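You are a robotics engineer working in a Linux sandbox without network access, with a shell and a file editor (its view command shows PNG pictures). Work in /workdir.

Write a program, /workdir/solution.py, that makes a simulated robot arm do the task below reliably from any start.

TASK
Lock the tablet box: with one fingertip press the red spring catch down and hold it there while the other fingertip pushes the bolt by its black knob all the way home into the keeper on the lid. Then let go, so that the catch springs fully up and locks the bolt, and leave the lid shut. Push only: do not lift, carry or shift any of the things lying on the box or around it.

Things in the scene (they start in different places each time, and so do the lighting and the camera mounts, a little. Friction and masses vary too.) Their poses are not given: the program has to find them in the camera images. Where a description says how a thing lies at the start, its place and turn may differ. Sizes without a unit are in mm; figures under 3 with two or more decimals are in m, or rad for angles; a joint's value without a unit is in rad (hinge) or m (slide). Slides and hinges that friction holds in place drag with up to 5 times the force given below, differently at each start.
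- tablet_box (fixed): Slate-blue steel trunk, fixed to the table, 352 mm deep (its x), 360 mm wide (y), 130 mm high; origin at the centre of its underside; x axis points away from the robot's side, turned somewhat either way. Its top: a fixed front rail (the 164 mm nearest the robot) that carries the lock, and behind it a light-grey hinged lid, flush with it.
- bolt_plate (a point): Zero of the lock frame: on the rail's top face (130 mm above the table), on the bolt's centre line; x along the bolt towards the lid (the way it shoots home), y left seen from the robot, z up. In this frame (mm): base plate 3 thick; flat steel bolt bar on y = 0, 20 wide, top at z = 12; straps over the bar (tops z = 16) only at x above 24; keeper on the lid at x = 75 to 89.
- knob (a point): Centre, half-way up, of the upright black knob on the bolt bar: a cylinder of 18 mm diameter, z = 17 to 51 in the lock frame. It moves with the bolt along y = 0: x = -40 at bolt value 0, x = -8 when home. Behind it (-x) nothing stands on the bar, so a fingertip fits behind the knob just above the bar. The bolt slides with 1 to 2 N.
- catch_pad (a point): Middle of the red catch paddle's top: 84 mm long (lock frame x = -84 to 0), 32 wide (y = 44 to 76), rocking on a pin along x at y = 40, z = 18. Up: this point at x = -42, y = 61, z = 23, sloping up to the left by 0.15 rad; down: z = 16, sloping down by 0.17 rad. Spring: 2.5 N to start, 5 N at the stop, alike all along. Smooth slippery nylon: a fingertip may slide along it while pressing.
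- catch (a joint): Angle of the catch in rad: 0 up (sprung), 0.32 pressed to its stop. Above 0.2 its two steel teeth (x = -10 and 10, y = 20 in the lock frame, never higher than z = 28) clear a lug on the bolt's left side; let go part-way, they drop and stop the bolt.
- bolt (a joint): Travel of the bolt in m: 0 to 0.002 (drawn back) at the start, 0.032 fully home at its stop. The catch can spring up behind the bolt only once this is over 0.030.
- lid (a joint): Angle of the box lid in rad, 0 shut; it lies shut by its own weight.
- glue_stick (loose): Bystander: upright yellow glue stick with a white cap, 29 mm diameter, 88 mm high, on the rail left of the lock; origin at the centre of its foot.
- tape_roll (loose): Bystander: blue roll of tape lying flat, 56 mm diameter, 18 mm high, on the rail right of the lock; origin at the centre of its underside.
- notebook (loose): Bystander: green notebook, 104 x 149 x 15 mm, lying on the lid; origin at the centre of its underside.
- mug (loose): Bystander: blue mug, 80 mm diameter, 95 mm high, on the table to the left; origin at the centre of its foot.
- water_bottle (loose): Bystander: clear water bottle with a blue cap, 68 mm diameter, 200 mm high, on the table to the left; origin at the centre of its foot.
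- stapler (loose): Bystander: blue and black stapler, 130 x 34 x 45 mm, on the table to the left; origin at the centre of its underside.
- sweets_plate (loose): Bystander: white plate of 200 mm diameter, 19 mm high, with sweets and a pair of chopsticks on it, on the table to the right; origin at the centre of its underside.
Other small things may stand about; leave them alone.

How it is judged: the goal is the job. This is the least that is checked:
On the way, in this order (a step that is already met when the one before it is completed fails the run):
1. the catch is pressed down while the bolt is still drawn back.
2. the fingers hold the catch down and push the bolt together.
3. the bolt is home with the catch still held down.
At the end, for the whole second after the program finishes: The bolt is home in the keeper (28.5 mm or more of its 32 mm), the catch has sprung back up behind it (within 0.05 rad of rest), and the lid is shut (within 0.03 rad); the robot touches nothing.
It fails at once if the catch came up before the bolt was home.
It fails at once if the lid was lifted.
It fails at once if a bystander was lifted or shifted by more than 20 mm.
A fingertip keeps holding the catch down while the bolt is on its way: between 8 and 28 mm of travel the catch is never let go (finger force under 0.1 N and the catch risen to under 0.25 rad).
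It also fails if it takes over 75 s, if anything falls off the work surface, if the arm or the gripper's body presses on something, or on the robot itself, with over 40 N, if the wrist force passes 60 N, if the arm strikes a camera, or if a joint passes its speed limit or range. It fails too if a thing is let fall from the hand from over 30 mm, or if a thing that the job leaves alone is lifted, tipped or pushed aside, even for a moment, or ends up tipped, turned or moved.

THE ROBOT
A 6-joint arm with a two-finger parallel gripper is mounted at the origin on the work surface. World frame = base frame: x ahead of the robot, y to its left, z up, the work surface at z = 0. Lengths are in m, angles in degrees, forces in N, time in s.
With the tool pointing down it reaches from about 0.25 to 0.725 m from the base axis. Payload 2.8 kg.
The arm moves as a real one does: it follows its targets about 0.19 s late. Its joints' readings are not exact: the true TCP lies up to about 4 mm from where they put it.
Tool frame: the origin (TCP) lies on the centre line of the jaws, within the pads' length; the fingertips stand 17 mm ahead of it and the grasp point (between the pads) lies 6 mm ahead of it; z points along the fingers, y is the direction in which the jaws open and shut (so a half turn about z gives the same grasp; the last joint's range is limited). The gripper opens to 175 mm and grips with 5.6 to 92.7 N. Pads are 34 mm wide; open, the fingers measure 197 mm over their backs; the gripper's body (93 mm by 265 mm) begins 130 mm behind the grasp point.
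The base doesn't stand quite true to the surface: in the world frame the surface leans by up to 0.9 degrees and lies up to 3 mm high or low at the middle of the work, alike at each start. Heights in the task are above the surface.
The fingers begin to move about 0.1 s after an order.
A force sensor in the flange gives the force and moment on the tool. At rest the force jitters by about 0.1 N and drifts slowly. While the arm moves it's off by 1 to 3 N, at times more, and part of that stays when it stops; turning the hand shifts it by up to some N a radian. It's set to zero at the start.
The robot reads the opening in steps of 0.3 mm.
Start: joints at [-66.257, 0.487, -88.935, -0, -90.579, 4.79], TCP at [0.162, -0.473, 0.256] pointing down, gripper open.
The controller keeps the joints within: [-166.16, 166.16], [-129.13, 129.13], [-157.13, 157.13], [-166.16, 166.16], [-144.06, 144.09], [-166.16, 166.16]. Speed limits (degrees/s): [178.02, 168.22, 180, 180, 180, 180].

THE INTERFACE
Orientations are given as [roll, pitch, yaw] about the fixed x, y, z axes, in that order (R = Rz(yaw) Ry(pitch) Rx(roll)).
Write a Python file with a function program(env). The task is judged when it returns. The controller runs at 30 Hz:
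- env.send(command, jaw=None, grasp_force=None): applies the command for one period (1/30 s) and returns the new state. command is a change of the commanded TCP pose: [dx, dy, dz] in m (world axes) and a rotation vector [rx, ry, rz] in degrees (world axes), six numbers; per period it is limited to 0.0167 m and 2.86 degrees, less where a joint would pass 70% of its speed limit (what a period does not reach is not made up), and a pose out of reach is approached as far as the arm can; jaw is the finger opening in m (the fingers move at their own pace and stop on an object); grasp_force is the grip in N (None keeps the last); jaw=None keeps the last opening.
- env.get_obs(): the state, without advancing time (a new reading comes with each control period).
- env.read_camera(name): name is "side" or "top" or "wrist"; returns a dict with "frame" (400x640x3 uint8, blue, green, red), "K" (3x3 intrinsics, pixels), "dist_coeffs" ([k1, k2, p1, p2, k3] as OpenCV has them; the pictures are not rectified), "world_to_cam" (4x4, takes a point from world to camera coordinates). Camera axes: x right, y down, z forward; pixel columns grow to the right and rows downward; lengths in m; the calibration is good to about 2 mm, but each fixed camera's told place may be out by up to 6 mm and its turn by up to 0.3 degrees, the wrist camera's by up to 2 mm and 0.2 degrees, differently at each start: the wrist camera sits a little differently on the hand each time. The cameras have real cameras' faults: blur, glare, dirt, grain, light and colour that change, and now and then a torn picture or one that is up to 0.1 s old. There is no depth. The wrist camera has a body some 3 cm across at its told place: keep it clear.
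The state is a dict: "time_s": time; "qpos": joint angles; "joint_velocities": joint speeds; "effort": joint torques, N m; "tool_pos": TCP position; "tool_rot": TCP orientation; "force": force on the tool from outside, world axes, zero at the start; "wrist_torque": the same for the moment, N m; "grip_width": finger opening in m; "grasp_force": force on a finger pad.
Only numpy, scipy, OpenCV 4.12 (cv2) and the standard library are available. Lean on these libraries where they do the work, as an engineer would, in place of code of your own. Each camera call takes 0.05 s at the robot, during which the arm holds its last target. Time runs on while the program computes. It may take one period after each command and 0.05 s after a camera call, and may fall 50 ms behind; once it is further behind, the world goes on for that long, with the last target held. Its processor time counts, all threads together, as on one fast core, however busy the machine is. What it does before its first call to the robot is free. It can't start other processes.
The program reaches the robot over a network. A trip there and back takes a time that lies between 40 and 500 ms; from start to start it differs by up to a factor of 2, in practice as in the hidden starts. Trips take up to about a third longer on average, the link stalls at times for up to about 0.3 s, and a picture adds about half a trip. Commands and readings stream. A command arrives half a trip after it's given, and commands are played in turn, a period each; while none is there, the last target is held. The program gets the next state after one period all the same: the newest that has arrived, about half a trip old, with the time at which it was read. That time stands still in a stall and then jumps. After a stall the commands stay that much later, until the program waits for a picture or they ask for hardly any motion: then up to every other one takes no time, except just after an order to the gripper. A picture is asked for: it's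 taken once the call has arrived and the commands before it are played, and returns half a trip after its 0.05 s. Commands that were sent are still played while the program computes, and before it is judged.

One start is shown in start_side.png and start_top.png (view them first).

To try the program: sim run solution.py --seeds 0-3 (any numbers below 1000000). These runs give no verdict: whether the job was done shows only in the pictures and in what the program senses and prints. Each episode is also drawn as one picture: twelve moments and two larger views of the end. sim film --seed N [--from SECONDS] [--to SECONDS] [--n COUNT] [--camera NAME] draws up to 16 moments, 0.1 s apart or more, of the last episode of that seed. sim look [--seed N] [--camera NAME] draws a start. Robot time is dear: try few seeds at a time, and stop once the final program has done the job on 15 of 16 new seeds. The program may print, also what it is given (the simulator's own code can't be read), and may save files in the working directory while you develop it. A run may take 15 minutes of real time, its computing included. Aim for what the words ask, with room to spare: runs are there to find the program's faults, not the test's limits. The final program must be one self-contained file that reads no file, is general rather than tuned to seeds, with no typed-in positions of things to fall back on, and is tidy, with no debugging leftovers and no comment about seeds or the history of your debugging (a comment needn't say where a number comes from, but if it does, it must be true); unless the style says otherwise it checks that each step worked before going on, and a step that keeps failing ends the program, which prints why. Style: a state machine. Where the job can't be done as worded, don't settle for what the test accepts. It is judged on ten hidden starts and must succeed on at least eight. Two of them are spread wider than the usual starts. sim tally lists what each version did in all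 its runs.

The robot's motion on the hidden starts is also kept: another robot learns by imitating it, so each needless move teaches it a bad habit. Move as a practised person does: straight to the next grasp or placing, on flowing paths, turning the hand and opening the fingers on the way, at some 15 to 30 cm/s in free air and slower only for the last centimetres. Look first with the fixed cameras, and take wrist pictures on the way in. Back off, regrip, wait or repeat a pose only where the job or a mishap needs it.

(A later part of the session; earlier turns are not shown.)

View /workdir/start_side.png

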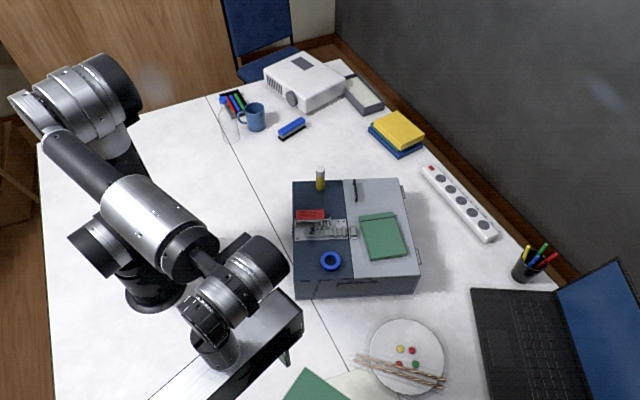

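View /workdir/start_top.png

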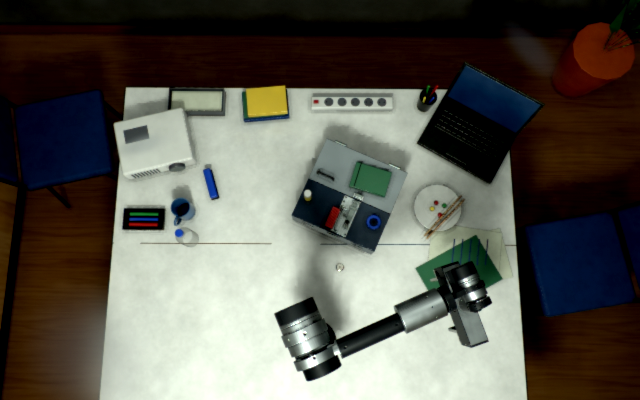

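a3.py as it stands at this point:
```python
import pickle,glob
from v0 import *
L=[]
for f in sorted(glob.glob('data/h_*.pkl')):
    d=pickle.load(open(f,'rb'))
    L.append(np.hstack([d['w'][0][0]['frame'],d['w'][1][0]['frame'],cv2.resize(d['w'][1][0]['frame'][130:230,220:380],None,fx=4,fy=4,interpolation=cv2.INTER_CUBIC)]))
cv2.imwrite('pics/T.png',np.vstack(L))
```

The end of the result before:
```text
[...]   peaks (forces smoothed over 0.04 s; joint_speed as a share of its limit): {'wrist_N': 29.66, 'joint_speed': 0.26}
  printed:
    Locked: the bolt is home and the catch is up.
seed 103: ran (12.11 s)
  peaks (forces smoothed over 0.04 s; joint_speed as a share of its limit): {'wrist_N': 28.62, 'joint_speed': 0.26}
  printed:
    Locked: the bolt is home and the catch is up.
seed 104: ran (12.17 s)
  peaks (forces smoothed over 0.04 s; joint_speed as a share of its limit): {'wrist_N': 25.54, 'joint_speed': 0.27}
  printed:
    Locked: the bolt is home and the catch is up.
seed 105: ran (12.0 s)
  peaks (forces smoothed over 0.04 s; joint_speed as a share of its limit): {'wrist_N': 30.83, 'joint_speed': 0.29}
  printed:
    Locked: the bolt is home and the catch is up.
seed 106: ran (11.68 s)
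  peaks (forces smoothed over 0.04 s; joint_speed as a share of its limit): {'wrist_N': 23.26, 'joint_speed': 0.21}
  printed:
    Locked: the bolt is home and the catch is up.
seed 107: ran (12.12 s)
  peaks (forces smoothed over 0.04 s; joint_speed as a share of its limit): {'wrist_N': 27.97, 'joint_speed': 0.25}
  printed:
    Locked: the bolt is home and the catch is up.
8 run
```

```bash
cd /workdir; sim run solution.py --seeds 108-115 | grep -v drawn
python3 -c "
import cv2,glob,numpy as np
L=[]
for s in range(100,116):
    im=cv2.imread(glob.glob('pics/film_*_%d.png'%s)[-1])[675+40:675+300,90:490];im=cv2.resize(im,None,fx=1.22,fy=1.22,interpolation=cv2.INTER_CUBIC);cv2.putText(im,str(s),(5,20),0,.7,(0,0,255),2);L.append(im)
cv2.imwrite('pics/T.png',np.vstack([np.hstack(L[i:i+4]) for i in range(0,16,4)]))"; cp pics/film_*_110.png pics/S.png
```

View /workdir/pics/T.png

View /workdir/pics/S.png

```bash
cd /workdir; sed -n '1,60p;205,480p' solution.py; sim tally
```

```text
seed 108: ran (12.8 s)
  peaks (forces smoothed over 0.04 s; joint_speed as a share of its limit): {'wrist_N': 30.29, 'joint_speed': 0.27}
  printed:
    Locked: the bolt is home and the catch is up.
seed 109: ran (13.06 s)
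  peaks (forces smoothed over 0.04 s; joint_speed as a share of its limit): {'wrist_N': 31.44, 'joint_speed': 0.3}
  printed:
    Locked: the bolt is home and the catch is up.
seed 110: ran (12.42 s)
  peaks (forces smoothed over 0.04 s; joint_speed as a share of its limit): {'wrist_N': 23.29, 'joint_speed': 0.26}
  printed:
    Locked: the bolt is home and the catch is up.
seed 111: ran (13.05 s)
  peaks (forces smoothed over 0.04 s; joint_speed as a share of its limit): {'wrist_N': 32.27, 'joint_speed': 0.26}
  printed:
    Locked: the bolt is home and the catch is up.
seed 112: ran (11.79 s)
  peaks (forces smoothed over 0.04 s; joint_speed as a share of its limit): {'wrist_N': 26.45, 'joint_speed': 0.31}
  printed:
    Locked: the bolt is home and the catch is up.
seed 113: ran (11.71 s)
  peaks (forces smoothed over 0.04 s; joint_speed as a share of its limit): {'wrist_N': 32.08, 'joint_speed': 0.26}
  printed:
    Locked: the bolt is home and the catch is up.
seed 114: ran (10.36 s)
  peaks (forces smoothed over 0.04 s; joint_speed as a share of its limit): {'wrist_N': 23.53, 'joint_speed': 0.22}
  printed:
    Locked: the bolt is home and the catch is up.
seed 115: ran (11.12 s)
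  peaks (forces smoothed over 0.04 s; joint_speed as a share of its limit): {'wrist_N': 24.69, 'joint_speed': 0.23}
  printed:
    Locked: the bolt is home and the catch is up.
8 run
```

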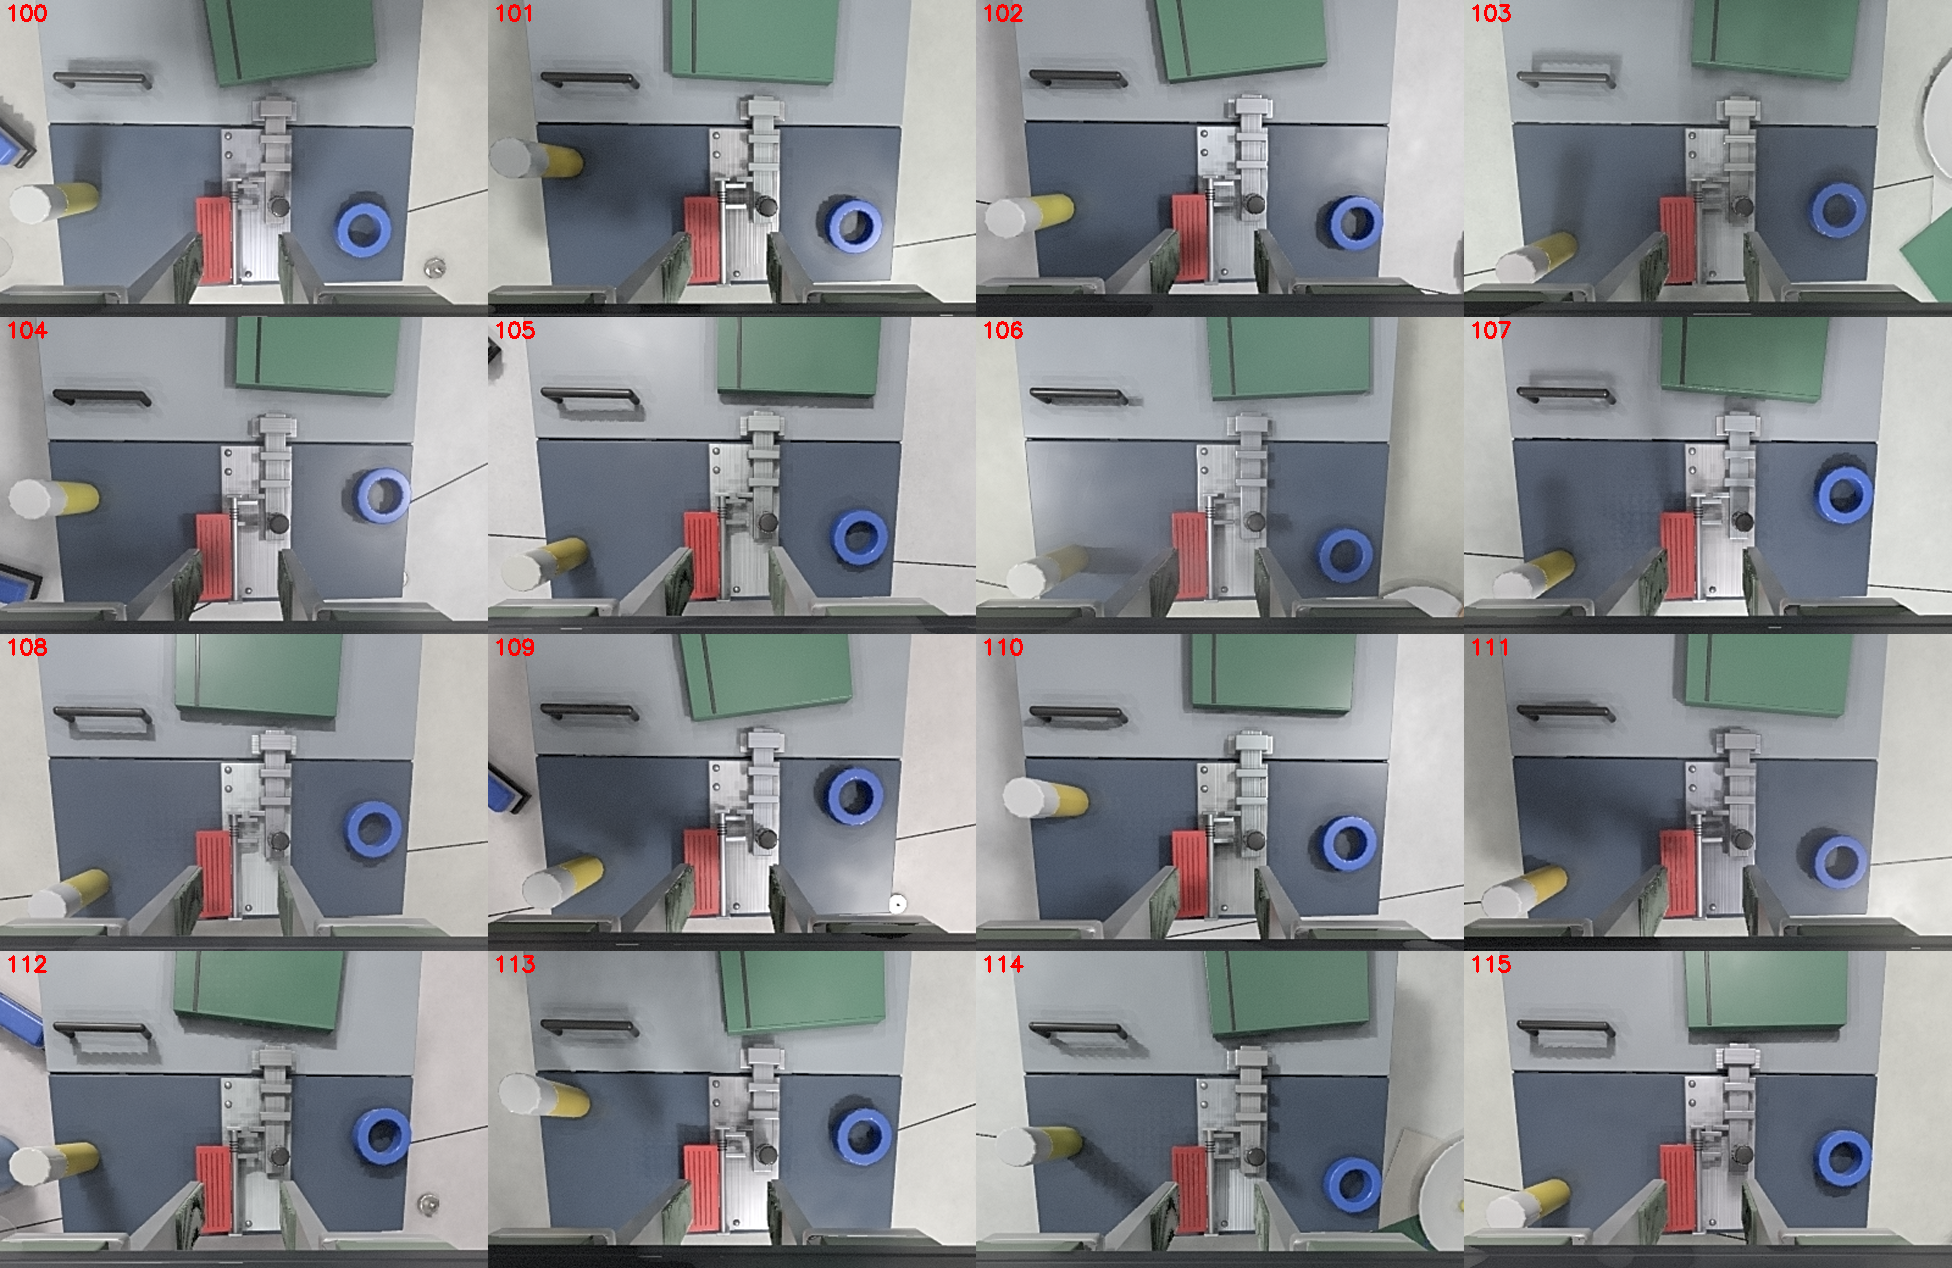

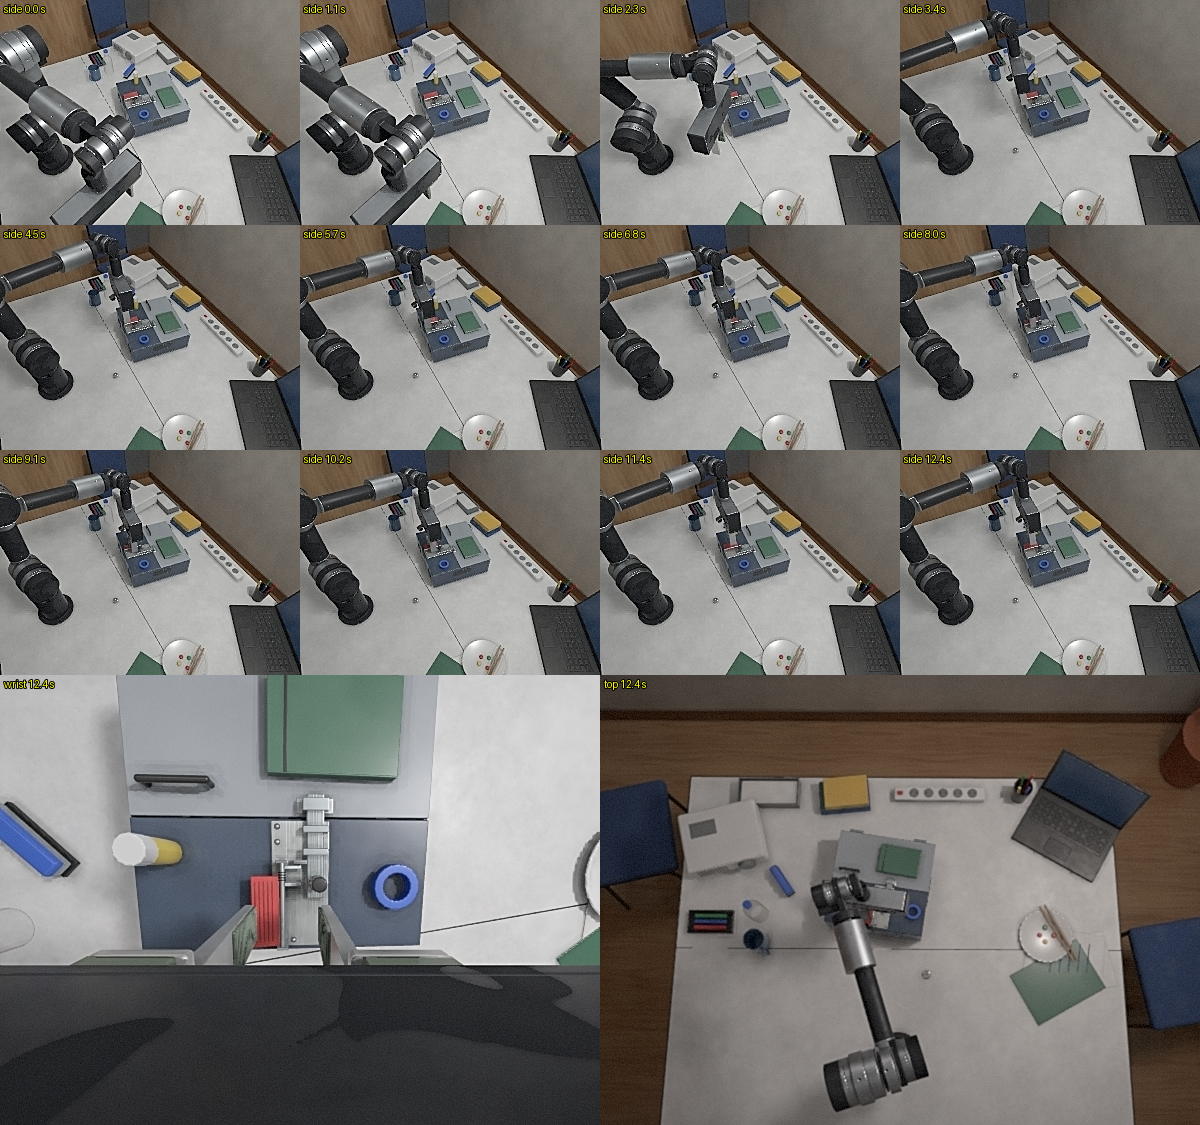

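```text
"""Lock the tablet box: the left fingertip holds the catch down, the right one pushes the bolt.

The jaws are set across the lock, so one forward stroke slides the left fingertip along the
paddle while the right one drives the knob. The cameras place the hand; touch finds the
paddle's height and the end of the bolt's travel.

States: SURVEY > APPROACH > AIM > PRESS > PUSH > RELEASE > VERIFY > DONE, and RESEAT after a
push that fails.
Units are m, rad, N and s. Positions are in the lock frame unless they are named "world".
"""
from collections import Counter, namedtuple
from enum import Enum, auto

import cv2
import numpy as np
from scipy.interpolate import BPoly
from scipy.ndimage import gaussian_filter1d
from scipy.optimize import least_squares
from scipy.spatial.transform import Rotation

DT = 1 / 30

# The lock.
RAIL_HEIGHT = 0.130
PADDLE_CENTRE = np.array([-0.042, 0.061, 0.023])
PADDLE_SIZE = np.array([0.032, 0.084])
KNOB_BACK_X, KNOB_HOME_X = -0.040, -0.008
KNOB_RADIUS, KNOB_TOP = 0.009, 0.051

# The hand. It is rolled so that the right fingertip clears the bolt's bar, and pitched so
# that the tip, not the finger's flank, meets the knob.
HAND_ATTITUDE = Rotation.from_euler("xy", [176, -2], degrees=True)
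JAW, JAW_FORCE = 0.058, 40.0
FINGER_FRONT = 0.0165           # pushing edge, ahead of the TCP
HAND_Y = 0.036                  # TCP line that centres the right fingertip on the knob
TOUCH_Z = 0.046                 # TCP height at which the left fingertip meets the paddle
STROKE = 0.0106                 # from there down to the catch's stop
KNOB_GAP = 0.007                # left behind the knob on the way down
SLIDE_SAG = 0.0009              # allowance for drag pulling the sliding hand down
HOVER = np.array([-0.080, HAND_Y, 0.100])

# Motion and touch.
ACCELERATION = 0.6
TRAVEL_SPEED, NEAR_SPEED = 0.28, 0.15
PRESS_SPEED, PUSH_SPEED, LIFT_SPEED, CREEP_SPEED = 0.015, 0.025, 0.040, 0.003
SIGHT_TOLERANCE = 0.005         # touch may differ from sight by this much
PUSH_STIFFNESS = 3000.0         # of the arm along the bolt, N/m
PRESS_STIFFNESS = 10000.0       # of the arm on the catch's stop, N/m
PAD_TOUCH, PAD_HELD, PAD_STOPPED = 0.25, 1.2, 3.0       # the pad reads half the load on one tip
HOLD_FORCE = 9.0                # about twice what the spring gives at the stop
HOLD_GAIN = 1.0                 # 1/s, low enough for the slowest link
STALL_FORCE, STALL_TRAVEL = 4.0, 0.0005                 # a stop: this rise within this travel
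FORCE_LIMIT = 40.0
MAX_FAILURES = 3

# Straight edges that the wrist camera is matched to, in mm: start, end, the direction in
# which the channel's value rises, the channel, and the number of samples.
BRIGHTNESS, REDNESS = 0, 1
EDGES = [
    ((-88, 215, 0), (62, 215, 0), (0, 1, 0), BRIGHTNESS, 24),           # rail, left end
    """The knob's x: where along its path a disc is darker than the steel all round it."""
    places = np.arange(KNOB_BACK_X - 0.003, KNOB_HOME_X + 0.004, 0.00025)
    angles = np.radians(np.linspace(60, 300, 17))       # its flank hides the rest of the rim
    spokes = np.c_[np.cos(angles), np.sin(angles), 0 * angles]
    centres = np.array([(x, 0, KNOB_TOP) for x in places])
    brightness = channels(picture)[..., BRIGHTNESS]

    def ring(radius):
        points = (centres[:, None] + radius * spokes).reshape(-1, 3)
        pixels = project(picture, lock.to_world(points))
        return sample(brightness, pixels.reshape(len(places), -1, 2))

    contrast = ring(KNOB_RADIUS + 0.0005) - ring(KNOB_RADIUS - 0.002)
    return places[np.tanh(2 * contrast).mean(axis=1).argmax()]


# ---------------------------------------------------------------------------- motion

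class Arm:
    """Sends commands, and keeps the commanded world pose and the newest state."""

    def __init__(self, env):
        self.env = env
        self.state = env.get_obs()
        self.position = np.array(self.state["tool_pos"], float)
        self.rotation = Rotation.from_euler("xyz", self.state["tool_rot"], degrees=True)

    def step(self, position, rotation):
        turn = (rotation * self.rotation.inv()).as_rotvec(degrees=True)
        self.state = self.env.send(np.r_[position - self.position, turn],
                                   jaw=JAW, grasp_force=JAW_FORCE)
        self.position, self.rotation = position, rotation

    def curve(self, controls, rotation, speed, start_speed=0.0, end_speed=0.0):
        """Poses, one a period, on a Bezier curve from here, with ramped speed and an even turn."""
        path = BPoly(np.vstack([self.position, controls])[:, None], [0, 1])
        knots = np.linspace(0, 1, 400)
        pieces = np.linalg.norm(np.diff(path(knots), axis=0), axis=1) + 1e-9
        arc = np.r_[0, np.cumsum(pieces)]
        speeds = np.sqrt(np.minimum(start_speed ** 2 + 2 * ACCELERATION * arc,
                                    end_speed ** 2 + 2 * ACCELERATION * (arc[-1] - arc)))
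        speeds = np.minimum(speeds, speed)
        times = np.r_[0, np.cumsum(2 * pieces / (speeds[1:] + speeds[:-1]))]
        ticks = np.linspace(0, times[-1], int(np.ceil(times[-1] / DT)) + 1)[1:]
        turn = (rotation * self.rotation.inv()).as_rotvec()
        turns = Rotation.from_rotvec(np.outer(np.interp(ticks, times, arc / arc[-1]), turn))
        return zip(path(np.interp(ticks, times, knots)), turns * self.rotation)

    def settle(self):
        """Let the arm catch up with its target."""
        for _ in range(8):
            self.step(self.position, self.rotation)

    def wrist_picture(self):
        """A picture from the resting hand, taken again if it is torn."""
        self.settle()
        picture = self.env.read_camera("wrist")
        if is_torn(picture):
            picture = self.env.read_camera("wrist")
        self.state = self.env.get_obs()
        return picture


def closing_speed(distance, speed):
    """Speed that eases from `speed` to nothing over the last of `distance`."""
    return np.clip(distance / (3 * DT), 0, speed)


# ---------------------------------------------------------------------------- the job

class State(Enum):
    SURVEY = auto()
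    APPROACH = auto()
    AIM = auto()
    PRESS = auto()
    PUSH = auto()
    RESEAT = auto()
    RELEASE = auto()
    VERIFY = auto()
    DONE = auto()


class StepFailed(Exception):
    """A step's check did not pass; `retry` is the state to go on from."""

    def __init__(self, reason, retry):
        super().__init__(reason)
        self.retry = retry


class LockJob:
    """The state machine. Each state's method returns the next state or raises StepFailed."""

    def __init__(self, env):
        self.env = env
        self.arm = Arm(env)
        self.lock = None
        self.force_zero = np.zeros(3)
        self.height_bias = 0.0      # measured less commanded TCP height in free air
        self.touch_z = None         # measured TCP height at which the paddle was first felt
        self.stop_z = None          # measured TCP height with the catch on its stop

    def run(self):
        steps = {State.SURVEY: self.survey, State.APPROACH: self.approach, State.AIM: self.aim,
                 State.PRESS: self.press, State.PUSH: self.push, State.RESEAT: self.reseat,
                 State.RELEASE: self.release, State.VERIFY: self.verify}
        failures = Counter()
        state = State.SURVEY
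        while state is not State.DONE:
            try:
                state = steps[state]()
            except StepFailed as failure:
                failures[state] += 1
                print(f"{state.name} failed: {failure}")
                if failures[state] == MAX_FAILURES:
                    print(f"Giving up: {state.name} failed {MAX_FAILURES} times.")
                    if failure.retry in (State.PUSH, State.RESEAT):
                        self.withdraw()
                    return
                state = failure.retry
        print("Locked: the bolt is home and the catch is up.")

    # Readings and moves in the lock frame.

    @property
    def target(self):
        return self.lock.to_local(self.arm.position)

    @property
    def measured(self):
        return self.lock.to_local(self.arm.state["tool_pos"])

    @property
    def force(self):
        return self.lock.rotation.apply(self.arm.state["force"] - self.force_zero, inverse=True)

    @property
    def pad_force(self):
        return self.arm.state["grasp_force"]

    def drive(self, forward, up):
        """Move for one period at these speeds along the bolt and upward."""
        self.arm.step(self.lock.to_world(self.target + [forward * DT, 0, up * DT]),
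                      self.arm.rotation)

    def glide(self, controls, speed, **ends):
        """Follow a curve; returns the measured heights at which the fingers felt nothing."""
        attitude = self.lock.rotation * HAND_ATTITUDE
        free_heights = []
        for pose in self.arm.curve(self.lock.to_world(controls), attitude, speed, **ends):
            self.arm.step(*pose)
            if self.pad_force < PAD_TOUCH:
                free_heights.append(self.measured[2])
        return free_heights

    def withdraw(self):
        """Ease off the knob, let the catch rise and lift clear; returns the free heights."""
        x, z = self.measured[0] - KNOB_GAP, self.target[2]
        heights = self.glide([(x, HAND_Y, z), (x, HAND_Y, z), (x, HAND_Y, z + STROKE)],
                             LIFT_SPEED, end_speed=LIFT_SPEED)
        return heights + self.glide([(x, HAND_Y, HOVER[2])], NEAR_SPEED, start_speed=LIFT_SPEED)

    def hold_speed(self):
        """Upward speed that keeps the catch on its stop with about HOLD_FORCE."""
        too_low = (self.force[2] - HOLD_FORCE) / PRESS_STIFFNESS
        if too_low < 0:
            too_low -= max(self.measured[2] - self.stop_z, 0)
        return HOLD_GAIN * np.clip(too_low, -0.0015, 0.0015)

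    # The states.

    def survey(self):
        """Find the lock with the fixed cameras."""
        finds = [find_lock(self.env.read_camera(name)) for name in ("top", "side")]
        finds = [find for find in finds if find is not None]
        if not finds:
            raise StepFailed("neither fixed camera shows the red catch", State.SURVEY)
        self.lock = merge_finds(finds)
        return State.APPROACH

    def approach(self):
        """Go straight to above the lock, turning the hand and setting the jaws on the way."""
        self.glide([HOVER], TRAVEL_SPEED)
        return State.AIM

    def aim(self):
        """Measure the lock from the hand."""
        picture = self.arm.wrist_picture()
        lock = refine_lock(picture, self.lock)
        if lock is None and (find := find_lock(picture)):
            lock = refine_lock(picture, find[1])
        if lock is None:
            raise StepFailed("the wrist picture does not match the lock", State.AIM)
        self.lock = lock
        if abs(self.arm.state["grip_width"] - JAW) > 0.002:
            raise StepFailed("the jaws are not at their opening", State.AIM)
        if np.linalg.norm(self.measured - self.target) > SIGHT_TOLERANCE:
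            raise StepFailed("the hand has not arrived above the lock", State.AIM)
        self.height_bias = self.measured[2] - self.target[2]
        return State.PRESS

    def press(self):
        """Come down behind the knob, feel the paddle, and press it through its stroke."""
        x = KNOB_BACK_X - KNOB_RADIUS - KNOB_GAP - FINGER_FRONT
        heights = (HOVER[2] - 0.01, HOVER[2] - 0.03, TOUCH_Z + SIGHT_TOLERANCE)
        self.glide([(x, HAND_Y, z) for z in heights], NEAR_SPEED, end_speed=PRESS_SPEED)
        self.force_zero = self.arm.state["force"]
        free_z, self.touch_z = self.measured[2], None
        for _ in range(round(6 / DT)):
            z = self.measured[2]
            aimed_z = self.target[2] + self.height_bias
            if self.pad_force < PAD_TOUCH:
                if z < TOUCH_Z - 1.5 * SIGHT_TOLERANCE:
                    break
                free_z, self.touch_z = z, None
                self.force_zero = 0.8 * self.force_zero + 0.2 * self.arm.state["force"]
                highest_stop, lowest_stop = TOUCH_Z - STROKE + SIGHT_TOLERANCE / 2, -np.inf
            else:
                if self.touch_z is None:
                    self.touch_z = z
                # The paddle lay between the last free reading and the first loaded one,
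                # which are far apart if the link stalled just then.
                highest_stop, lowest_stop = free_z - STROKE, self.touch_z - STROKE
                stopped = self.pad_force > PAD_STOPPED
                if stopped or (z < lowest_stop + 0.001 and self.pad_force > PAD_HELD):
                    self.stop_z = z if stopped else lowest_stop
                    if abs(self.stop_z - (TOUCH_Z - STROKE)) > 1.5 * SIGHT_TOLERANCE:
                        break
                    return State.PUSH
            self.drive(0, -max(closing_speed(aimed_z - highest_stop, PRESS_SPEED),
                               closing_speed(aimed_z - lowest_stop, CREEP_SPEED)))
        self.withdraw()
        raise StepFailed("the catch was not felt going down where it was seen", State.AIM)

    def push(self):
        """Slide forward, holding the catch down, until the bolt stalls against its stop."""
        home_x = KNOB_HOME_X - KNOB_RADIUS - FINGER_FRONT
        ramp_periods = 8
        sag_speed = (self.stop_z + SLIDE_SAG - self.target[2]) / (ramp_periods * DT)
        trail = []
        resistance = -self.force[0]
        for period in range(1, round(8 / DT)):
            x = self.measured[0]
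            resistance += 0.4 * (-self.force[0] - resistance)
            trail.append((x, resistance))
            sliding = next(force for place, force in trail if place > x - STALL_TRAVEL)
            if abs(x - home_x) < SIGHT_TOLERANCE and resistance > sliding + STALL_FORCE:
                return State.RELEASE
            if np.linalg.norm(self.force) > FORCE_LIMIT or x > home_x + SIGHT_TOLERANCE:
                break
            to_go = home_x + sliding / PUSH_STIFFNESS - self.target[0]
            speed = max(closing_speed(to_go, PUSH_SPEED), CREEP_SPEED)
            if period <= ramp_periods:
                self.drive(speed * period / ramp_periods, sag_speed)
            else:
                self.drive(speed, self.hold_speed())
        raise StepFailed(f"no stop felt, {1000 * (x - home_x):+.0f} mm from home", State.RESEAT)

    def reseat(self):
        """Take the load off the knob and press deeper, without letting the catch go."""
        self.stop_z -= 0.001
        self.glide([(self.measured[0] - 2 * KNOB_GAP, HAND_Y, self.stop_z - self.height_bias)],
                   PUSH_SPEED)
        for _ in range(round(2 / DT)):
            self.drive(0, 0)
            if -self.force[0] < STALL_FORCE:
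                self.arm.settle()
                return State.PUSH
        raise StepFailed("the fingers stay loaded after backing off the knob", State.RESEAT)

    def release(self):
        """Let go, and feel that the catch follows the fingertip all the way up."""
        if min(self.withdraw(), default=np.inf) < self.touch_z - 0.002:
            raise StepFailed("the catch did not spring fully up", State.APPROACH)
        return State.VERIFY

version 1, grab.py: 12 runs, on seeds 0-11; peak wrist force 0 N, highest fall 0 mm, largest shift of a thing to be left alone 0 mm
version 2, hov.py: 4 runs, on seeds 0-3; peak wrist force 1 N, highest fall 0 mm, largest shift of a thing to be left alone 0 mm
version 3, probe.py: 2 runs, on seeds 4-5; peak wrist force 52 N, highest fall 0 mm, largest shift of a thing to be left alone 0 mm
version 4, dev.py: 2 runs, on seeds 4-5; peak wrist force 30 N, highest fall 0 mm, largest shift of a thing to be left alone 0 mm
version 5, dev.py: 4 runs, on seeds 0-3; peak wrist force 24 N, highest fall 0 mm, largest shift of a thing to be left alone 0 mm
version 6, dev.py: 6 runs, on seeds 1-3,6-8; peak wrist force 31 N, highest fall 0 mm, largest shift of a thing to be left alone 0 mm
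version 7, dev2.py: 1 runs, on seeds 9; peak wrist force 24 N, highest fall 0 mm, largest shift of a thing to be left alone 0 mm
version 8, solution.py as it stands: 16 runs, on seeds 100-115; peak wrist force 32 N, highest fall 0 mm, largest shift of a thing to be left alone 0 mm
```

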